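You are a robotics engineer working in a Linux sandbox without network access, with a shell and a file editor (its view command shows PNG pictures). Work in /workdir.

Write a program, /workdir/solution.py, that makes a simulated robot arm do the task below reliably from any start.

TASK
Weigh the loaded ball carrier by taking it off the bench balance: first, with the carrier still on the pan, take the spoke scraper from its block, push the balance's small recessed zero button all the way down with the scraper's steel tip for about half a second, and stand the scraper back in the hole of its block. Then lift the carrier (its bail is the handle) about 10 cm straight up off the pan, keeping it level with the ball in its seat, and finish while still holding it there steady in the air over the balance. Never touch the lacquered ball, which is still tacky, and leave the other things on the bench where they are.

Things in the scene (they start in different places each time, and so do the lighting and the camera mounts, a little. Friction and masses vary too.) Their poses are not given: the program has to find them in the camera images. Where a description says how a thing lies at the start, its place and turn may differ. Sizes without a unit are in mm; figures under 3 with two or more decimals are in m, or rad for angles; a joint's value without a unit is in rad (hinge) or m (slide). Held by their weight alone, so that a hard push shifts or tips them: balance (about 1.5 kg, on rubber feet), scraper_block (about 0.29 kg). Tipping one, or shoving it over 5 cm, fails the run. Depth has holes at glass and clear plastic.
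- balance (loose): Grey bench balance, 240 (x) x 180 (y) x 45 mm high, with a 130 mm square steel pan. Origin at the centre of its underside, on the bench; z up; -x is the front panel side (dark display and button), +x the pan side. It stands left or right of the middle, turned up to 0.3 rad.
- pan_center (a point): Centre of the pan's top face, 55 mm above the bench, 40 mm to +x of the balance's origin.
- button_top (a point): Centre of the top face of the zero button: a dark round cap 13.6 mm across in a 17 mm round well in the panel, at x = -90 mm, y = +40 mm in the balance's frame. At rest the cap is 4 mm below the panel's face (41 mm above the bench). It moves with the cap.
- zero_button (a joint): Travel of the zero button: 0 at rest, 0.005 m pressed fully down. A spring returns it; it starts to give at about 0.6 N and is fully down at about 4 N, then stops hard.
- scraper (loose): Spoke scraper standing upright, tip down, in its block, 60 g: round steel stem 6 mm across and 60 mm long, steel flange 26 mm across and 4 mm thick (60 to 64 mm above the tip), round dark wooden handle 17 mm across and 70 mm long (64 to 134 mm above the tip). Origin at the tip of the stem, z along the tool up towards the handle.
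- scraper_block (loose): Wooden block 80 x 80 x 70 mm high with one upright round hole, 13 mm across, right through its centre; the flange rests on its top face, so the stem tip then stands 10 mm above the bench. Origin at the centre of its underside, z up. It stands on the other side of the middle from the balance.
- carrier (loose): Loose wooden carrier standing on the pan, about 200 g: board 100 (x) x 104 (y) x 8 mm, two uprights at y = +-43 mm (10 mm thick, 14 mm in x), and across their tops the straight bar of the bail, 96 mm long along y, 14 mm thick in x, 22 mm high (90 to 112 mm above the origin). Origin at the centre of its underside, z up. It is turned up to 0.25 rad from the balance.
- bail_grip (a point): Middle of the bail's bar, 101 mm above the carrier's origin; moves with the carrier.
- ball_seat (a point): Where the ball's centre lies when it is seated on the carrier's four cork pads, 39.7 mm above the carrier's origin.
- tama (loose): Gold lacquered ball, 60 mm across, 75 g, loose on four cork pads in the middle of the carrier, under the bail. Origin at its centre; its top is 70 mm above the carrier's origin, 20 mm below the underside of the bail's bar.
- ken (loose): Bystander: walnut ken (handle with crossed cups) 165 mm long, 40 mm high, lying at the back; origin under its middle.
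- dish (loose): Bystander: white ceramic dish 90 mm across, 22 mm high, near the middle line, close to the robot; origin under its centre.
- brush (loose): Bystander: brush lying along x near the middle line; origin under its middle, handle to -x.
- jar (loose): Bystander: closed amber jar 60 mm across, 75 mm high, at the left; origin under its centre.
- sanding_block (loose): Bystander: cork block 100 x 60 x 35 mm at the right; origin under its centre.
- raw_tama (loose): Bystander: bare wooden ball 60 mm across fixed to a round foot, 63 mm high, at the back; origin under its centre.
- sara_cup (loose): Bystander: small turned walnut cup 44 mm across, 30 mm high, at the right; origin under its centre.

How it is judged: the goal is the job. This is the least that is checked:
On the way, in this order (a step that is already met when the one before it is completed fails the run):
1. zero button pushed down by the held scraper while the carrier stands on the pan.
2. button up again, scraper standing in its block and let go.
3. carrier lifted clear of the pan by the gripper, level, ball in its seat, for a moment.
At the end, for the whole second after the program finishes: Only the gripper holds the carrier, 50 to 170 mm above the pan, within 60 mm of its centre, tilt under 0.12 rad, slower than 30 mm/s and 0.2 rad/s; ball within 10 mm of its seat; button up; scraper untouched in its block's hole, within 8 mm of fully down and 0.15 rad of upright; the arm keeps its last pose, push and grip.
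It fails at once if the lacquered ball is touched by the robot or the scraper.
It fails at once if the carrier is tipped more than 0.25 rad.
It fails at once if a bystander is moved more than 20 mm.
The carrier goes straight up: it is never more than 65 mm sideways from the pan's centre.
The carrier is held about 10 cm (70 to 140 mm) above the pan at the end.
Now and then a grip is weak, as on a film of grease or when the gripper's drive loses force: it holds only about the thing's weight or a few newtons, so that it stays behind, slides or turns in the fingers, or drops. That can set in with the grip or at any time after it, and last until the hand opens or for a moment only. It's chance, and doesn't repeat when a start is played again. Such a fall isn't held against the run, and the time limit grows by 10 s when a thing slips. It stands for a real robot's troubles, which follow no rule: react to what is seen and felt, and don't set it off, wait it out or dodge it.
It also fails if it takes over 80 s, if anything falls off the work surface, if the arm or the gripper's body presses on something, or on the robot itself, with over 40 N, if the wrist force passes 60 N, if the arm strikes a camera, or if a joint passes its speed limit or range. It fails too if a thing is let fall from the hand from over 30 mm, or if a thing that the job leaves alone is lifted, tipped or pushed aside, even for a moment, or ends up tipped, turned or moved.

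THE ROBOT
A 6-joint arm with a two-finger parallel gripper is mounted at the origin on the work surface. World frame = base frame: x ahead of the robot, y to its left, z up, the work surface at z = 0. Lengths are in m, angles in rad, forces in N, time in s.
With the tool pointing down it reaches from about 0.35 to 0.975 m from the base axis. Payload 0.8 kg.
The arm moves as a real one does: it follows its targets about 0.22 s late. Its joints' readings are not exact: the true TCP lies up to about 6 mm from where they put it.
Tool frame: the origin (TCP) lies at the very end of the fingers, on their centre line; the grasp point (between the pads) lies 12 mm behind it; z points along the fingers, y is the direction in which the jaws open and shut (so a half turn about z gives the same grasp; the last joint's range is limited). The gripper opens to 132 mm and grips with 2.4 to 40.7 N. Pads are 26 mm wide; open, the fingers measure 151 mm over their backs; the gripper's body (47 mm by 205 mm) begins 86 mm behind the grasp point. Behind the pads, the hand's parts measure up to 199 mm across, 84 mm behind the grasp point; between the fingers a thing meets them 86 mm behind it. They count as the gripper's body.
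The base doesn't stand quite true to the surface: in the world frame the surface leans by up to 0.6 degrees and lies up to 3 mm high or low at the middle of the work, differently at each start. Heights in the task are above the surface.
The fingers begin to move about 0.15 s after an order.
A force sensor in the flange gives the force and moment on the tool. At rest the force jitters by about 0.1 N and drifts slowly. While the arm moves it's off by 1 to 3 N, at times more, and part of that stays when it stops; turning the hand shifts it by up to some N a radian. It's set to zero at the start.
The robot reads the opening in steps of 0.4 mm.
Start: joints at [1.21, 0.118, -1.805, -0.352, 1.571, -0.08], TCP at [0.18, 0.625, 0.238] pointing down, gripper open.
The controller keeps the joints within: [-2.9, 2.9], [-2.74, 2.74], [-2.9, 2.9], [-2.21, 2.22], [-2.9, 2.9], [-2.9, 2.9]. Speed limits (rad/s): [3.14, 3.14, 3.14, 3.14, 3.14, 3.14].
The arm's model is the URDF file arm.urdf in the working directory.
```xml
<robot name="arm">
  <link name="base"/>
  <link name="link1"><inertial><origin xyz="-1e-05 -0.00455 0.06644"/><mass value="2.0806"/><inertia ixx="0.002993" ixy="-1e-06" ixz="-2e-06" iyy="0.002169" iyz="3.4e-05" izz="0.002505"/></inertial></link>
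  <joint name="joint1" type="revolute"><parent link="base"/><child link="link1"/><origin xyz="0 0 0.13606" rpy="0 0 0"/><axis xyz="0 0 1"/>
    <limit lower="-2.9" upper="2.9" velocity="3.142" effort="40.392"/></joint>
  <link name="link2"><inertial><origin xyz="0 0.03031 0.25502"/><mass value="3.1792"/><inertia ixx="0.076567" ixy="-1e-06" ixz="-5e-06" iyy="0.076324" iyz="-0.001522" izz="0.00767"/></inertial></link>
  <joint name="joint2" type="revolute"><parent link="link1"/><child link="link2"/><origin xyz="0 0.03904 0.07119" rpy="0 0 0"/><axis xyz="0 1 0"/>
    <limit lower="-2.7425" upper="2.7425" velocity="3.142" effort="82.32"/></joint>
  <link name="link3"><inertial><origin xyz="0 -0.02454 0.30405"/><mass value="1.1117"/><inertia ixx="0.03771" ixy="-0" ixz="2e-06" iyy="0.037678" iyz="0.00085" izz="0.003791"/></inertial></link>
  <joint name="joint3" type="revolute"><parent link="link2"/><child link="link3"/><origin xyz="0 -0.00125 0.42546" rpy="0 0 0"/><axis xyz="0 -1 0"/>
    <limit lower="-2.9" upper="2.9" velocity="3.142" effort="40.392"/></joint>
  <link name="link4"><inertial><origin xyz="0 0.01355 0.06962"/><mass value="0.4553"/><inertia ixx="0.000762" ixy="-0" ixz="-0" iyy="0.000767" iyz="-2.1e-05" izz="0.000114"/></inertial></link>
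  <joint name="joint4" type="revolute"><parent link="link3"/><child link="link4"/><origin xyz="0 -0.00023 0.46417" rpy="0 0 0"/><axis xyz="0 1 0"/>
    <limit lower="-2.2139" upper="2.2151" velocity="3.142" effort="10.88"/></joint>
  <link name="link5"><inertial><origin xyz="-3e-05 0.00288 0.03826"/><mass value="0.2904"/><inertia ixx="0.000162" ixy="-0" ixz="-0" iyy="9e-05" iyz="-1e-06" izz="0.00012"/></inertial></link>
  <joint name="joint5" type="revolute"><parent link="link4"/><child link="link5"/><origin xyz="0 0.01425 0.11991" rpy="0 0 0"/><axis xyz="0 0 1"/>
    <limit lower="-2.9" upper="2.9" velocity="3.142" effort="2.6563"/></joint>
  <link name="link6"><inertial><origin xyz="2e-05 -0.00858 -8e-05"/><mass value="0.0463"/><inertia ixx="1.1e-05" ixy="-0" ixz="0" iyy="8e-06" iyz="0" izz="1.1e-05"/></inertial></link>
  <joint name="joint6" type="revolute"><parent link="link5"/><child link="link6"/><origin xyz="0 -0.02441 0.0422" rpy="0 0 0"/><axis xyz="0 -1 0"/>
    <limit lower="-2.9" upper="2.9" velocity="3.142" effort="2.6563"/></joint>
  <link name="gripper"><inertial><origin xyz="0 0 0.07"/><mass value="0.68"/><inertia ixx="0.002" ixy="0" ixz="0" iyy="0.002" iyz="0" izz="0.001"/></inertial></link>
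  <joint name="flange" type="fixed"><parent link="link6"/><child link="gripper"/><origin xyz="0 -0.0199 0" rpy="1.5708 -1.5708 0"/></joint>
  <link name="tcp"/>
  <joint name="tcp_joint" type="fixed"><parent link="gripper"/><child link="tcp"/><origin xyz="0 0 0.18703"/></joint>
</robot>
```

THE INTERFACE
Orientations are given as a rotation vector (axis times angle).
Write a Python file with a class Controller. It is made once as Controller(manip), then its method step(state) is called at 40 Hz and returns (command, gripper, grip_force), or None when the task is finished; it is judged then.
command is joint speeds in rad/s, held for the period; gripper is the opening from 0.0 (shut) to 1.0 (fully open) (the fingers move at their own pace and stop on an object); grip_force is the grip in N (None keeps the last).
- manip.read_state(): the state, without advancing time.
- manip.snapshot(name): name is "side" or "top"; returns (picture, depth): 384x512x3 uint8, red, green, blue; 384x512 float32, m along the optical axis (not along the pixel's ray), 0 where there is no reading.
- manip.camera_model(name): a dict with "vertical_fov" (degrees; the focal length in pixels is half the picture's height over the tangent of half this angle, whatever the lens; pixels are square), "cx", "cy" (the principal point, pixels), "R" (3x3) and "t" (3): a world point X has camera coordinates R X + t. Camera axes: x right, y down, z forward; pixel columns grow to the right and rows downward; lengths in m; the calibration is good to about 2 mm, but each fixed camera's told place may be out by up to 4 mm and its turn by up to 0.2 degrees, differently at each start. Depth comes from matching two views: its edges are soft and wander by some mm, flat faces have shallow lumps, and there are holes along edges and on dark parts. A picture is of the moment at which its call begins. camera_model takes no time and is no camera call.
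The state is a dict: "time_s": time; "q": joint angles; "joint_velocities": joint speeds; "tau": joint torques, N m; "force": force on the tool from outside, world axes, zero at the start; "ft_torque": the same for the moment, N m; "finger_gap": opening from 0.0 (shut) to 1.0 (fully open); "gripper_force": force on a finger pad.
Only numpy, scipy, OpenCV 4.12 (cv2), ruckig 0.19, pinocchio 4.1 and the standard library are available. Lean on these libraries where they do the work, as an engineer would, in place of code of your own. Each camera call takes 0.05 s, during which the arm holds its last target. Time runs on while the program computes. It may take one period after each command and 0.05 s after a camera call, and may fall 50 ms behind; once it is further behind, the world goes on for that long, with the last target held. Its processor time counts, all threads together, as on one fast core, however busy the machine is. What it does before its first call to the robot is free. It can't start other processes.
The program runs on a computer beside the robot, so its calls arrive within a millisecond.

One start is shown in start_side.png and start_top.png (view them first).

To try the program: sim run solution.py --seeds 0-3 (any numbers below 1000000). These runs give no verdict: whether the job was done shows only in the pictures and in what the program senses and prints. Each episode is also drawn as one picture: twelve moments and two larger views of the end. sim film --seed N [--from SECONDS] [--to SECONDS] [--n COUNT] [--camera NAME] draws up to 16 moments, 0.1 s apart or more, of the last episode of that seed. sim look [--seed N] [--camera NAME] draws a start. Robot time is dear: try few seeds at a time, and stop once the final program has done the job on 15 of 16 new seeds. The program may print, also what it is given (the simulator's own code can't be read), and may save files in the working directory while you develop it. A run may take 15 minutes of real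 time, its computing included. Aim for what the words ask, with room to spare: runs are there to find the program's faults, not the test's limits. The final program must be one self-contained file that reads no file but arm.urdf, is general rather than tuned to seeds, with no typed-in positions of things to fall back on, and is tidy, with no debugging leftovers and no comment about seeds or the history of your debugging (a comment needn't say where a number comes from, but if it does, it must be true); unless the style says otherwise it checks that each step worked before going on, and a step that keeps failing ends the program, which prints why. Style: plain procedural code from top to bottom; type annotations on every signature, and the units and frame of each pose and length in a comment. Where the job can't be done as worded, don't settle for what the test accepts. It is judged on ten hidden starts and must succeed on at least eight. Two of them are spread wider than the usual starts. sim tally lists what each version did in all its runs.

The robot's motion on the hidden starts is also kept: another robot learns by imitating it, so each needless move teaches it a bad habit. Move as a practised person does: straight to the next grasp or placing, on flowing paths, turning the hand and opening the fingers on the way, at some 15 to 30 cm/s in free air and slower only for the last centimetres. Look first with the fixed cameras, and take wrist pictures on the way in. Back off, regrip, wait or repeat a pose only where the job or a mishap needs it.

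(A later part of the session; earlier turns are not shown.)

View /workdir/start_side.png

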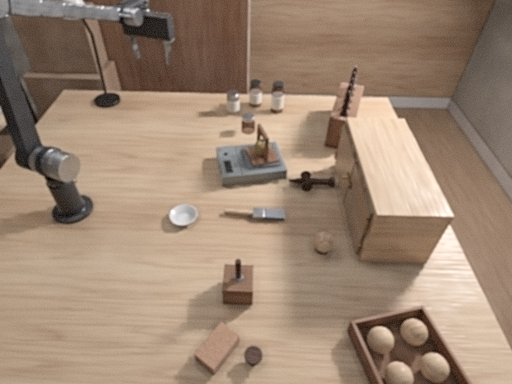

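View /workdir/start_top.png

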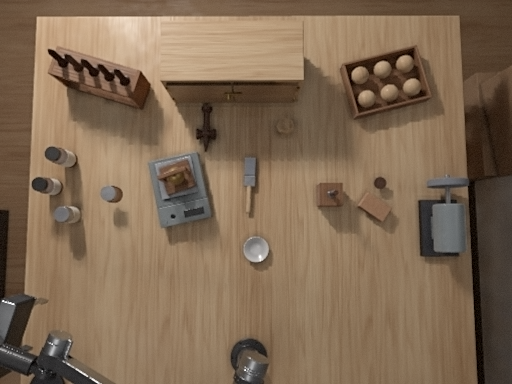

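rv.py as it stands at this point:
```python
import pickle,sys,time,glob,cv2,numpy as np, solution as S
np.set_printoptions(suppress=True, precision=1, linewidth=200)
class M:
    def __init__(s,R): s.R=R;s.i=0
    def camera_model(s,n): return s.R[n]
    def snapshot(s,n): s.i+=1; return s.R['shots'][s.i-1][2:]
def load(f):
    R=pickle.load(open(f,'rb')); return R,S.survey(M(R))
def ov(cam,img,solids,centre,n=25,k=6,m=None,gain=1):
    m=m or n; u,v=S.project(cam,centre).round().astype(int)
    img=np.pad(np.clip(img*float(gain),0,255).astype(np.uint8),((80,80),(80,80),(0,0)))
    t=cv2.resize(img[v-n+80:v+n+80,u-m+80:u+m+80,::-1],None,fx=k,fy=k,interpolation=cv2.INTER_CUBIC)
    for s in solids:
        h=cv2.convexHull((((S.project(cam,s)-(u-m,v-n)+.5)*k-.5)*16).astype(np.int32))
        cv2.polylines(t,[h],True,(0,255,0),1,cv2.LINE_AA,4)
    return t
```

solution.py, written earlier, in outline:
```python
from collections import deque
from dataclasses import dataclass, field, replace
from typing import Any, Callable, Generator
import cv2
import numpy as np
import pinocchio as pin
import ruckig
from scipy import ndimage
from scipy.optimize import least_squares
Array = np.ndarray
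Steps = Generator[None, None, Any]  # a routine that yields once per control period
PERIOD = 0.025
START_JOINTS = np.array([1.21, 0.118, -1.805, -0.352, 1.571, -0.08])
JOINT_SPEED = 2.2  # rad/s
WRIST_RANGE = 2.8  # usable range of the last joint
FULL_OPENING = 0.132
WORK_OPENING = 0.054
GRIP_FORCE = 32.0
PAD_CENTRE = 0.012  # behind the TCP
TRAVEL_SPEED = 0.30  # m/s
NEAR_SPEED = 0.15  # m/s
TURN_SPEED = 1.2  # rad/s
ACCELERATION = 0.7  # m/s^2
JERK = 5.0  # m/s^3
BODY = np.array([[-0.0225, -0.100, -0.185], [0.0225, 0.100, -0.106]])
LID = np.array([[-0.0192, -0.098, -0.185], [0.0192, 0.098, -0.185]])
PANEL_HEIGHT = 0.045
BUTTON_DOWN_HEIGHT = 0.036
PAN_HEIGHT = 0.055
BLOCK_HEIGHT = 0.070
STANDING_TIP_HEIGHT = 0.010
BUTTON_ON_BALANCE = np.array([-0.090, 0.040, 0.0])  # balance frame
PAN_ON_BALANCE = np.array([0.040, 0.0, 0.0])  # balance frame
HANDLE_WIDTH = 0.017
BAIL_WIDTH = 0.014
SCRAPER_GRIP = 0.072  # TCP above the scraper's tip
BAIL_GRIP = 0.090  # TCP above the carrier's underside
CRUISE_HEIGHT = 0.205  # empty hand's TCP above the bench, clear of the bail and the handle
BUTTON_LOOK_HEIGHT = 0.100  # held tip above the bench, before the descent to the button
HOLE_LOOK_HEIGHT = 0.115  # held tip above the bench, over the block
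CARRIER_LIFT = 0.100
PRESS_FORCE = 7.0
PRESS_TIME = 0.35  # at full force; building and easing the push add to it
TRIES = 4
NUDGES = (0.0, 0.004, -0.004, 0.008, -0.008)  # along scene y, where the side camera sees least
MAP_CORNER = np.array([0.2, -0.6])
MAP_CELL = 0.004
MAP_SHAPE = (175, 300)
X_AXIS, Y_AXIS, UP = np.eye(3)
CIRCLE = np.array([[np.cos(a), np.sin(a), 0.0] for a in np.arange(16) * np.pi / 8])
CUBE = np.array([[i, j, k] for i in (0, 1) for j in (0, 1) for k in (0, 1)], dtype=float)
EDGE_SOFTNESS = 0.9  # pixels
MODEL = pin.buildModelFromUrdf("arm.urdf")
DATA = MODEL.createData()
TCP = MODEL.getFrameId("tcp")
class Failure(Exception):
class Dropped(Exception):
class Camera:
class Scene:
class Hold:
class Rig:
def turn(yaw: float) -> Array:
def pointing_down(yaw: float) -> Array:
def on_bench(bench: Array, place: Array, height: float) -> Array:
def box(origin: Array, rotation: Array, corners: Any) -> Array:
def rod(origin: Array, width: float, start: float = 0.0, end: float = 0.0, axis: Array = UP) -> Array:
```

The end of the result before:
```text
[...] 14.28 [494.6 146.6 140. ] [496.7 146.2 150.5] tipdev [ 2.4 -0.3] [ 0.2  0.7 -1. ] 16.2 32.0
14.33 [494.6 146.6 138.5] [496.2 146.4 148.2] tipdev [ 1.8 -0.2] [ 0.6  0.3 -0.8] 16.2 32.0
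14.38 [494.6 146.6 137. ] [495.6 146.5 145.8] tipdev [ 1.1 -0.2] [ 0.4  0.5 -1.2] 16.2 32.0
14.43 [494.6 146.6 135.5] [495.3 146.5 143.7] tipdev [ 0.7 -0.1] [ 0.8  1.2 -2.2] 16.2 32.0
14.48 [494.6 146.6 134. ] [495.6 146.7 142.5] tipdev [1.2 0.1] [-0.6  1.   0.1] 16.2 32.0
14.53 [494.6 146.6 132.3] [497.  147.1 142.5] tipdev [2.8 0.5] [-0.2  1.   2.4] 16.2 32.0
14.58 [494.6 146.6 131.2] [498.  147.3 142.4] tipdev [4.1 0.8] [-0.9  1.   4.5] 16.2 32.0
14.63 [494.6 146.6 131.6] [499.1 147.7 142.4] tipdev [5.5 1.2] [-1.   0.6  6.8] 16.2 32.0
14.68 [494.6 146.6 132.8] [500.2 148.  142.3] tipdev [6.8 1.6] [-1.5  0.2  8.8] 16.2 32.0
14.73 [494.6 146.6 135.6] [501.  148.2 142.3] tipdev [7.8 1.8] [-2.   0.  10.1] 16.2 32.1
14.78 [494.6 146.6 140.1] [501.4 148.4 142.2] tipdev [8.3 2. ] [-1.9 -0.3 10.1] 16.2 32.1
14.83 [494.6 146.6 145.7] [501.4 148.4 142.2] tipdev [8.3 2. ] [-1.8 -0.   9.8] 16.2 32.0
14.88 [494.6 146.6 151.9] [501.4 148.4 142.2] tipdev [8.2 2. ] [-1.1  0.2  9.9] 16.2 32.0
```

```bash
cd /workdir; cat > id.py <<'E'
from rv import *
import pinocchio as pin
from scipy.signal import lfilter
from scipy.optimize import least_squares
def series(f):
    R=pickle.load(open(f,'rb')); L=R['log'][:-1]
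    t=np.array([l['time_s'] for l in L]); q=np.array([l['q'] for l in L]); v=np.array([l['cmd'][0] for l in L]); tau=np.array([l['tau'] for l in L])
    qc=S.START_JOINTS+np.cumsum(v,0)*.025
    tn=np.r_[t[1:],t[-1]+.025]
    T=np.arange(0,t[-1],.005)
    tt=np.c_[tn-.025+1e-6,tn].ravel(); 
    u=np.column_stack([np.interp(T,tt,np.c_[qc[:,j]-v[:,j]*.025,qc[:,j]].ravel()) for j in range(6)])
    g=np.array([pin.computeGeneralizedGravity(S.MODEL,S.DATA,x).copy() for x in q])
    return t,q,tau-g,T,u,R
def lag(T,u,d,taus):
    x=np.interp(T-d,T,u)-u[0]
    for k in taus:
        a=np.exp(-.005/abs(k)); x=lfilter([1-a],[1,-a],x)
    return x+u[0]
if __name__=='__main__':
    t,q,tau,T,u,R=series(sys.argv[1])
    s=least_squares(lambda p:(np.interp(t,T,lag(T,u[:,5],p[0],p[1:]))-q[:,5])[t>1],[.05,.1,.05],loss='soft_l1',f_scale=.001);print(s.x*1000)
    s=least_squares(lambda p:(np.interp(t,T,lag(T,u[:,3],p[0],p[1:]))-q[:,3])[t>1],[.05,.1,.05],loss='soft_l1',f_scale=.001);print(s.x*1000)
    m=np.column_stack([np.interp(t,T,lag(T,u[:,j],s.x[0],s.x[1:])) for j in range(6)])
    img=np.full((1500,1900,3),255,np.uint8)
    for j in range(5):
        y0=150+300*j; cv2.line(img,(0,y0),(1900,y0),(200,200,200))
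        for y,c in(((m-q)[:,j]*6000,(0,0,255)),(np.gradient(m[:,j],t)*300,(255,0,0)),(tau[:,j]*[12,12,12,50,200][j],(0,150,0))):
            cv2.polylines(img,[np.c_[t*90,y0-y].astype(np.int32)],False,c,1,cv2.LINE_AA)
    cv2.imwrite('pics/t.png',img)
E
python3 id.py data/r_17076492293.pkl
```

View /workdir/pics/t.png

```text
[40.3 88.7 88.7]
[ 44.4 110.   67.3]
```

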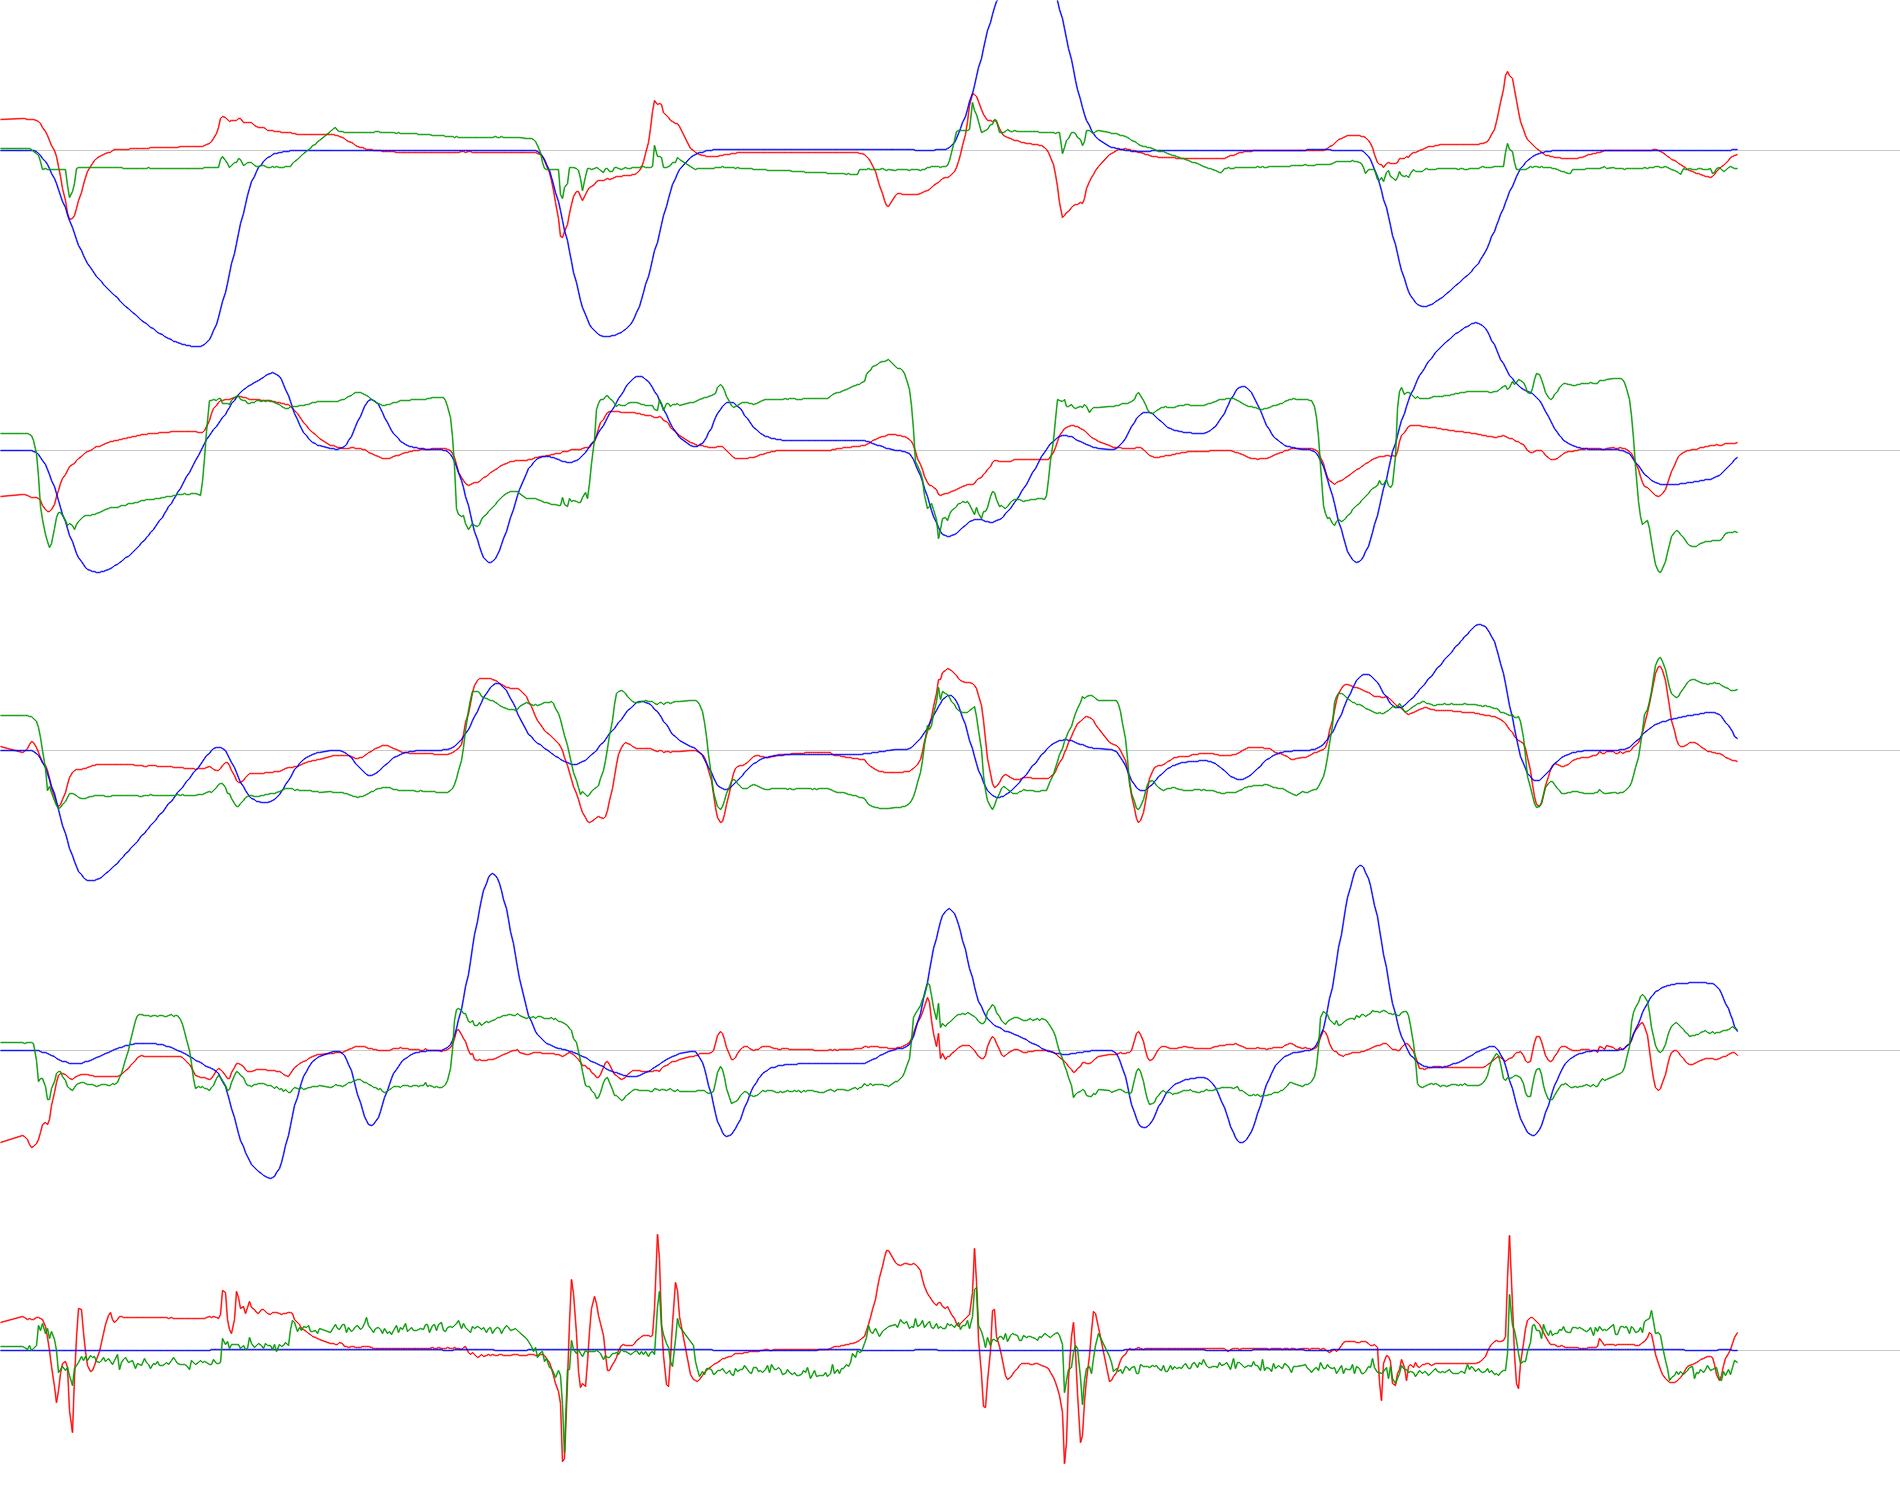

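```bash
cd /workdir; cat > id2.py <<'E'
from rv import *
for f in sys.argv[1:]:
    R=pickle.load(open(f,'rb')); L=R['log']
    i=next(i for i,l in enumerate(L) if l['gripper_force']>20)
    P0,Q0=S.tool_pose(L[i+3]['q']); r=P0[:2]/np.linalg.norm(P0[:2]); out=[]
    for l in L[i+3:i+45:3]:
        P,Q=S.tool_pose(l['q']); d=P+Q[:,2]*.04-P0-Q0[:,2]*.04
        out.append('%d:%.1f/%.1f'%(d[2]*1000,d[:2]@r*1000,d[:2]@[-r[1],r[0]]*1000))
    print(f,P0*1000,*out)
    k=[l['gripper_force'] for l in L if l['cmd'] and l['cmd'][1]==0 and 0.08<l['finger_gap']<.13]; print('  weak ticks',sum(x<15 for x in k))
E
python3 id2.py data/r_*
```

```text
data/r_17076492293.pkl [450.1 121.8  78.9] 0:-0.0/0.0 0:0.0/-0.0 0:0.0/-0.0 0:0.0/0.0 0:-1.0/0.1 0:-4.8/0.7 5:-7.7/1.2 16:-8.0/1.2 29:-7.3/1.1 44:-6.5/1.0 59:-5.6/0.9 72:-5.1/0.9 82:-4.9/0.9 92:-4.7/0.8
  weak ticks 2
data/r_17076570721.pkl [ 567.  -119.3   82.1] 0:-0.0/-0.0 0:0.0/0.0 0:0.0/0.0 0:0.0/-0.0 0:-0.4/0.0 0:-4.2/0.1 4:-7.7/0.4 15:-8.1/0.6 29:-6.9/0.5 44:-6.1/0.4 59:-5.4/0.4 72:-4.8/0.4 82:-4.6/0.6 93:-3.7/1.0
  weak ticks 2
data/r_17080807945.pkl [ 622.7 -234.7   78.1] 0:0.0/0.0 0:0.0/0.0 0:0.0/0.0 0:0.0/0.0 0:-0.3/0.1 0:-3.5/0.2 3:-7.4/0.7 13:-7.9/0.5 28:-6.3/0.5 44:-5.4/0.4 59:-4.8/0.4 72:-4.2/0.4 82:-4.0/0.3 94:-2.8/0.5
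  weak ticks 2
data/r_17083595760.pkl [496.5 142.6  80.7] 0:-0.0/0.0 0:0.0/0.0 0:0.1/0.2 0:0.1/0.2 0:-0.7/0.5 0:-4.9/0.7 5:-7.1/0.5 16:-7.4/0.3 29:-7.1/0.4 44:-6.5/0.2 59:-5.5/0.2 72:-4.9/0.1 82:-4.8/0.1 92:-4.3/0.7
  weak ticks 13
```

```bash
cd /workdir; cat > t8.py <<'E'
from rv import *
from solution import *
D=[load(f) for f in sorted(glob.glob('data/r_*'))]
def meas(sc,img,bg,q,shift,tipT,axisT,gam,mode,x0=0):
    cam=replace(sc.side,background=255*(bg/255.)**gam); img=255*(img/255.)**gam
    P,Q=tool_pose(q); P=P+shift; tip=P+Q@tipT; axis=Q@axisT
    pads=[box(P,Q,[(-0.013,s*0.008,-0.10),(0.013,s*0.030,0.0)]) for s in(-1,1)]
    def vis(s):
        n=pixels_on(cam,s); return n[np.all([inset(cam,p,n)<0 for p in pads],0)]
    def sol(o):
        t=tip-o[0]*axis
        h=rod(t,.017,.064,.134,axis);f=rod(t,.026,.06,.064,axis);s=rod(t,.006,0,.06,axis)
        if mode==0:return [h,f,s]
        if mode==1:return [rod(t,.017,.134,.134,axis),h,f,s]
        if mode==2:return [rod(t,.017,.060,.131,axis),f,s]
        if mode==3:return [rod(t,.017,.064,.130,axis),f,s]
    px=vis(rod(tip,.034,-.01,.14,axis))
    return refine(lambda o:misfit_on_background(cam,img,sol(o),px),np.zeros(1))[0]
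for gam in(1,2.2):
  for mode in range(4):
    out=[]
    for R,sc in D:
        for i,shift,tip,axis in R['calls'][:4]:
            n,st,img,_=R['shots'][i]; t0=R['calls'][0][2].copy(); t0[0]=R['calls'][1][2][0]
            out.append(meas(sc,img,sc.side.background,st['q'],shift,t0,axis,gam,mode)*1000)
    print(gam,mode,np.array(out),np.mean(out).round(1),np.std(out).round(1))
E
python3 t8.py
```

```text
1 0 [ 7.7  7.9  7.5  8.3  4.4  8.9  9.2 13.  10.8 10.2 10.5 12.3  7.6  5.1  8.5  6.6] 8.7 2.3
1 1 [-0.1 -0.5 -7.7 -0.8  1.4  0.3  2.1  2.5 -5.3 -0.9 -0.4 -3.7  0.1  6.1 -8.3 -0.1] -1.0 3.6
1 2 [5.  4.4 4.4 4.4 2.7 4.8 5.9 8.4 6.9 6.7 7.3 9.1 4.2 1.6 5.4 3.4] 5.3 1.9
1 3 [5.6 5.  4.  5.5 3.6 6.1 6.9 7.6 6.  6.8 8.  8.7 4.8 1.1 4.9 3.4] 5.5 1.9
2.2 0 [ 7.7  8.   6.7  7.6  4.6  7.2  8.2  6.   8.4  8.2  9.  11.   7.1  2.9  7.7  5.6] 7.3 1.8
2.2 1 [ -1.3   0.  -10.   -2.    3.1   0.6   1.9   4.9  -2.   -1.   -1.1  -2.   -2.4   1.    0.   -3.1] -0.8 3.2
2.2 2 [4.3 4.3 3.8 3.7 2.7 3.7 5.6 5.9 5.2 4.5 6.  7.7 3.9 0.9 4.7 2.4] 4.3 1.5
2.2 3 [ 4.6  4.9  3.   3.4  3.8  3.4  5.3  5.6  4.5  3.5  4.7  7.3  3.  -0.1  3.9  1.6] 3.9 1.6
```

```bash
cd /workdir; cat > t9.py <<'E'
from rv import *
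from solution import *
rows=[]
for f in sorted(glob.glob('data/r_*'))[:3]:
    R,sc=load(f); o=on_bench(sc.bench,sc.carrier,.055); sh=R['shots']
    row=[]
    for s,h in((sh[-3],0),(sh[-2],.1),(sh[-1],.1)):
        cam=sc.side if s[0]=='side' else sc.top
        row+=[ov(cam,s[2],x,o+UP*(h+.04),n=40,m=30,k=5) for x in([],carrier_solids(o+h*UP,sc.carrier[2]))]
    rows.append(np.hstack(row))
    L=R['log']; print([ '%.1f'%l['force'][2] for l in L[-90::3]])
cv2.imwrite('pics/t.png',np.vstack(rows))
E
python3 t9.py
```

View /workdir/pics/t.png

```text
['1.0', '-0.4', '-1.2', '-2.0', '0.1', '-0.2', '-0.7', '-0.5', '-0.4', '-0.0', '-1.3', '-0.6', '-0.7', '-0.7', '-0.5', '0.5', '-0.2', '-3.3', '-4.7', '-3.2', '-2.9', '-3.5', '-4.6', '-3.5', '-3.8', '-2.8', '-3.4', '-3.8', '-3.5', '-2.3']
['1.1', '0.2', '-0.2', '-0.4', '0.2', '0.8', '0.6', '0.3', '-0.2', '4.5', '0.5', '0.6', '0.5', '0.9', '0.4', '0.5', '-2.5', '-5.3', '-3.6', '-3.4', '-2.2', '-3.5', '-4.1', '-3.3', '-3.3', '-4.1', '-3.9', '-3.0', '-4.1', '-3.2']
['0.4', '-0.2', '0.7', '-1.2', '0.2', '0.0', '0.5', '0.1', '0.4', '-0.4', '0.7', '0.2', '0.5', '0.4', '-0.2', '0.4', '-2.2', '-3.9', '-2.7', '-2.7', '-2.0', '-2.8', '-2.5', '-2.3', '-1.7', '-2.8', '-3.1', '-1.5', '-2.1', '-2.8']
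```

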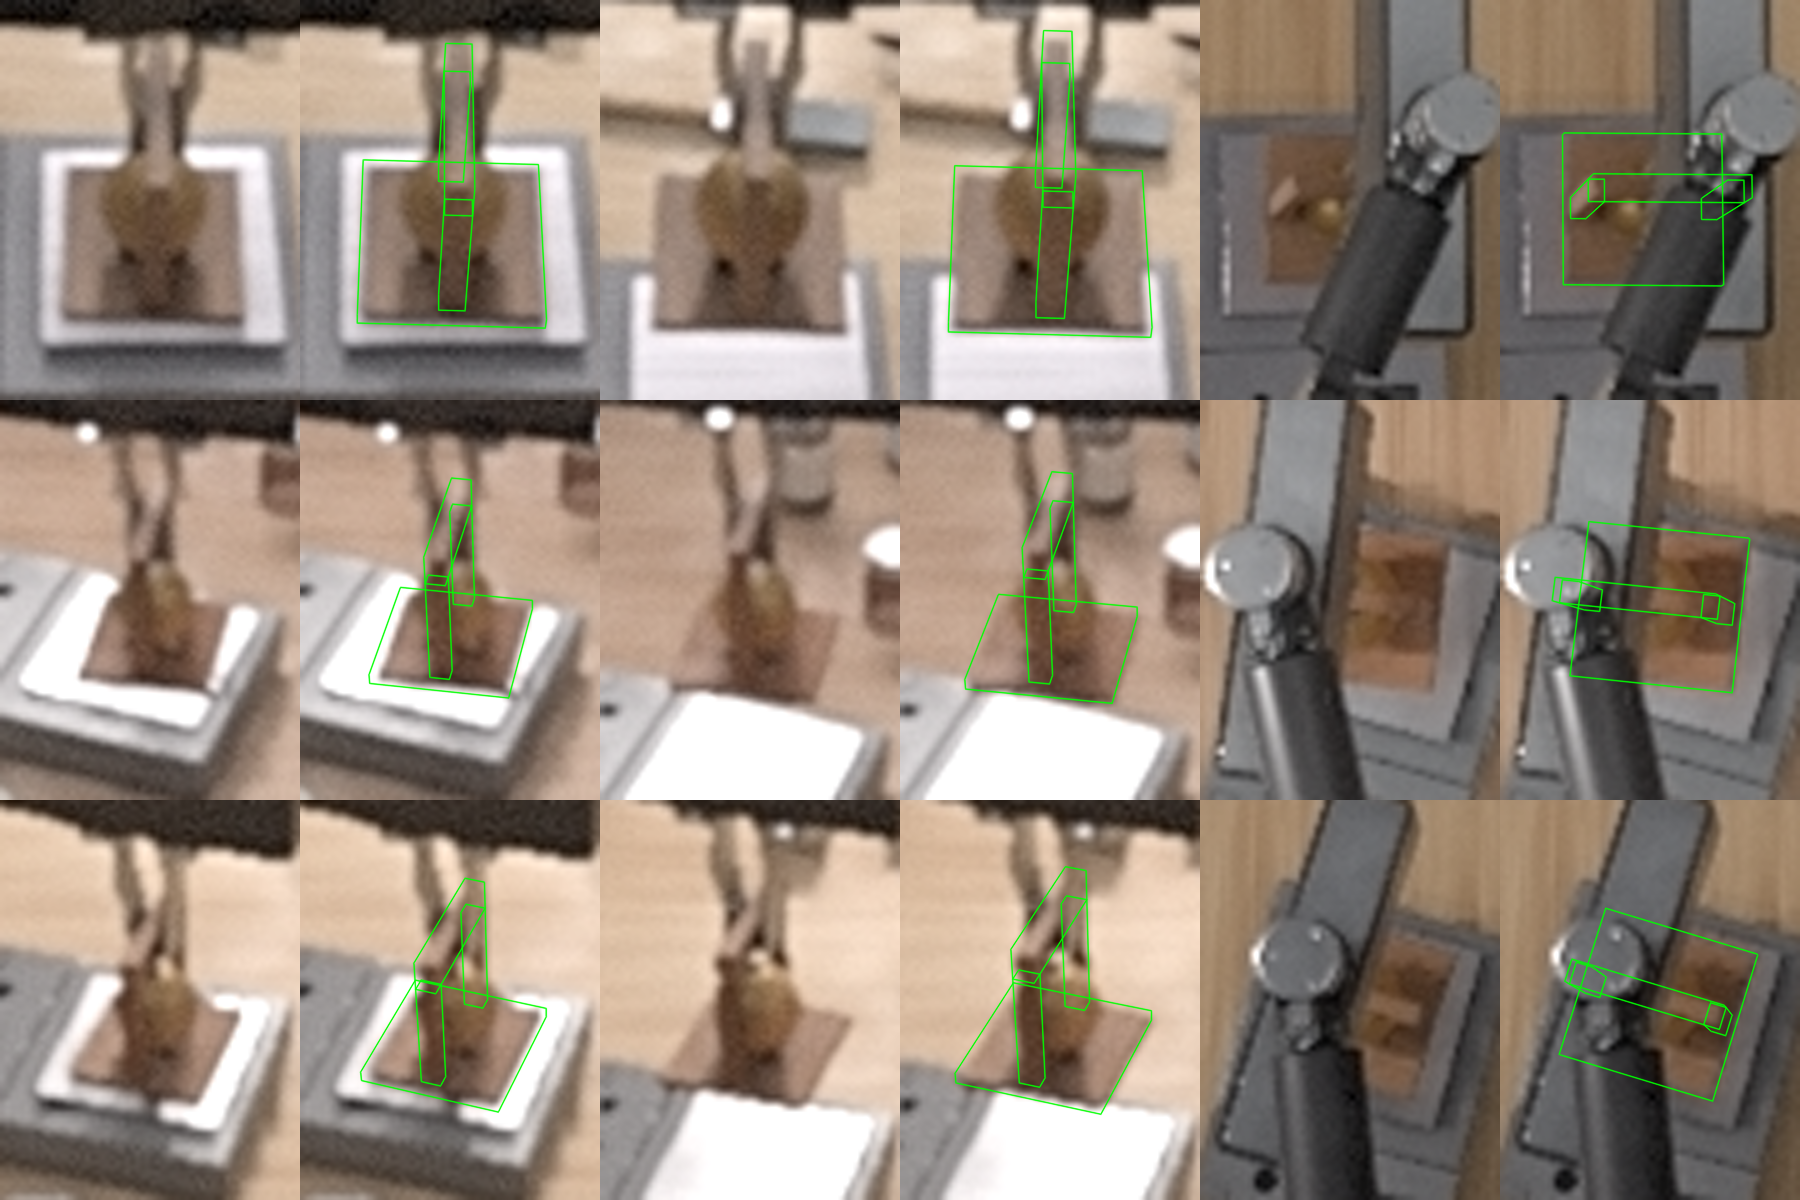

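```bash
cd /workdir; cat > t10.py <<'E'
from rv import *
from solution import *
def variants(top,pic,bench,rough):
    c=tint(pic); out=[]
    for mode in range(5):
        px=pixels_on(top,block_solid(bench,rough),5.)
        im=c if mode<3 else np.dstack([c,60*np.log(pic.mean(2)+5)])
        def mf(p):
            s=scraper_solids(on_bench(bench,p,.01))[:2]; b=block_solid(bench,p); t=b[1::2]
            return misfit_on_plain(top,im,s+([b] if mode==0 else [t] if mode in(1,3) else [t,b]),px)
        p=rough
        for _ in range(2):p=refine(mf,p,np.array([.002,.002,.04]))
        out.append(p[:2])
    return np.array(out+[rough[:2]])
def ball(side,pic,origin,yaw):
    c=tint(pic); g=c[...,1:2]-c[...,2:]
    seat=origin+.0397*UP; view=side.rotation[2]
    px=pixels_on(side,rod(seat,.11,axis=view))
    def mf(o):
        d=np.array([o[0],0,o[1]]); bar,near,far,board=carrier_solids(origin+d,yaw)
        return misfit_on_plain(side,g,[bar,near,rod(seat+d,.06,axis=view),board],px)
    o=refine(mf,best_of(mf,[(0,z) for z in np.arange(-.024,.009,.008)]))
    d=np.array([o[0],0,o[1]]); bar,near,far,board=carrier_solids(origin+d,yaw)
    A=coverage(side,[bar,near,rod(seat+d,.06,axis=view),board],px)
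    return np.r_[o*1000,(A.T@g[px[:,1],px[:,0],0])/A.sum(0)]
for f in sorted(glob.glob('data/r_*')):
    R,sc=load(f); sh=R['shots']; tops=[s for s in sh if s[0]=='top']
    h=find_spot(sc.top,tops[2][2],'h',on_bench(sc.bench,sc.hole,.07),.013,.012)
    rough=find_box(sc.heights,"block",(0.08,0.08,BLOCK_HEIGHT),(0.0,0.008,0.1),np.arange(8)*np.pi/16)
    print(f,h*1000,((variants(sc.top,sh[0][2],sc.bench,rough)-h[:2])*1000).T.tolist().__repr__()[:0],(variants(sc.top,sh[0][2],sc.bench,rough)-h[:2]).T*1000)
    o=on_bench(sc.bench,sc.carrier,.055)
    print('   ball',ball(sc.side,sh[1][2],o,sc.carrier[2]),ball(sc.side,sh[-3][2],o,sc.carrier[2]) if sh[-3][0]=='side' else '',ball(sc.side,sh[-2][2],o+.1*UP,sc.carrier[2]) if sh[-2][0]=='side' else '')
class M2:
    def __init__(s,d): s.d=d
    def camera_model(s,n): return s.d[n+'_m']
    def snapshot(s,n): return s.d[n][0]
for i in range(4,8):
    d=pickle.load(open(f'data/s{i}.pkl','rb')); sc=survey(M2(d))
    rough=find_box(sc.heights,"block",(0.08,0.08,BLOCK_HEIGHT),(0.0,0.008,0.1),np.arange(8)*np.pi/16)
    print(i,(variants(sc.top,d['top'][0][0],sc.bench,rough)-sc.hole).T*1000,ball(sc.side,d['side'][0][0],on_bench(sc.bench,sc.carrier,.055),sc.carrier[2]))
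E
python3 t10.py
```

```text
data/r_17076492293.pkl [447.4 122.1  67.5]  [[ 5.5  5.5  5.8  5.8  6.1  4.6]
 [ 0.2  0.5 -4.6 -4.9 -6.1  1.9]]
   ball [-1.  -9.1 39.8 52.7 61.7 26.3  9. ] [ 0.6 -9.2 39.1 52.5 62.  26.5 11.1] [-0.2 -7.  37.1 55.8 65.4 30.  25.7]
data/r_17076570721.pkl [ 568.7 -113.2   65.8]  [[ 4.5  2.9  3.4  2.4  3.4  7.3]
 [-4.7 -3.6 -3.8 -4.3 -5.  -2.8]]
   ball [  4.4 -11.4  47.7  58.5  59.6  33.8  20.3] [ 6.7 -8.7 43.6 60.2 58.5 34.1 19.3] [ 4.3 -6.9 40.5 60.6 62.1 37.  30.4]
data/r_17080807945.pkl [ 626.7 -223.7   70.5]  [[ 2.   3.   1.6  2.5  0.   5.3]
 [-7.5 -3.8 -6.8 -6.4 -8.9 -8.3]]
   ball [  3.6 -12.3  55.8  61.4  62.3  34.2  21.3] [ 4.5 -9.6 50.  60.4 62.5 33.5 20.3] [  3.3 -11.6  52.1  65.5  66.6  36.7  34. ]
data/r_17083595760.pkl [492.2 155.1  67.8]  [[ 0.8  0.8 -0.3 -0.5 -1.8  3.8]
 [-0.8 -1.  -1.8 -2.  -2.4  0.9]]
   ball [ -3.5 -11.6  48.6  49.7  60.4  38.3  21.1] [ -4.2 -12.2  48.6  49.5  61.   39.2  21.3] 
4 [[-2.7 -3.5 -3.  -3.  -2.4 -4.2]
 [-0.1  1.1  0.3 -0.6 -4.2 -0. ]] [ 4.1 12.1 19.8 31.5 34.8 13.  18.2]
5 [[  1.5  -3.8   0.8  -7.4  -0.3  -4.1]
 [  0.   -9.9  -0.9 -14.4  -2.    0.2]] [ 1.9 -6.6 44.3 53.4 63.6 34.9 14.5]
6 [[ 2.   0.9  1.1  1.3  1.6  1.3]
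 [ 0.   1.6  1.3  0.9  0.6 -4.6]] [  3.9 -15.4  61.2  65.2  72.2  46.1  27. ]
7 [[ 0.7  0.1  0.4 -0.6 -0.1  0.6]
 [ 0.  -0.1 -0.9 -1.6 -2.7  3.5]] [  3.8 -13.8  44.1  48.   56.   26.3  13. ]
```

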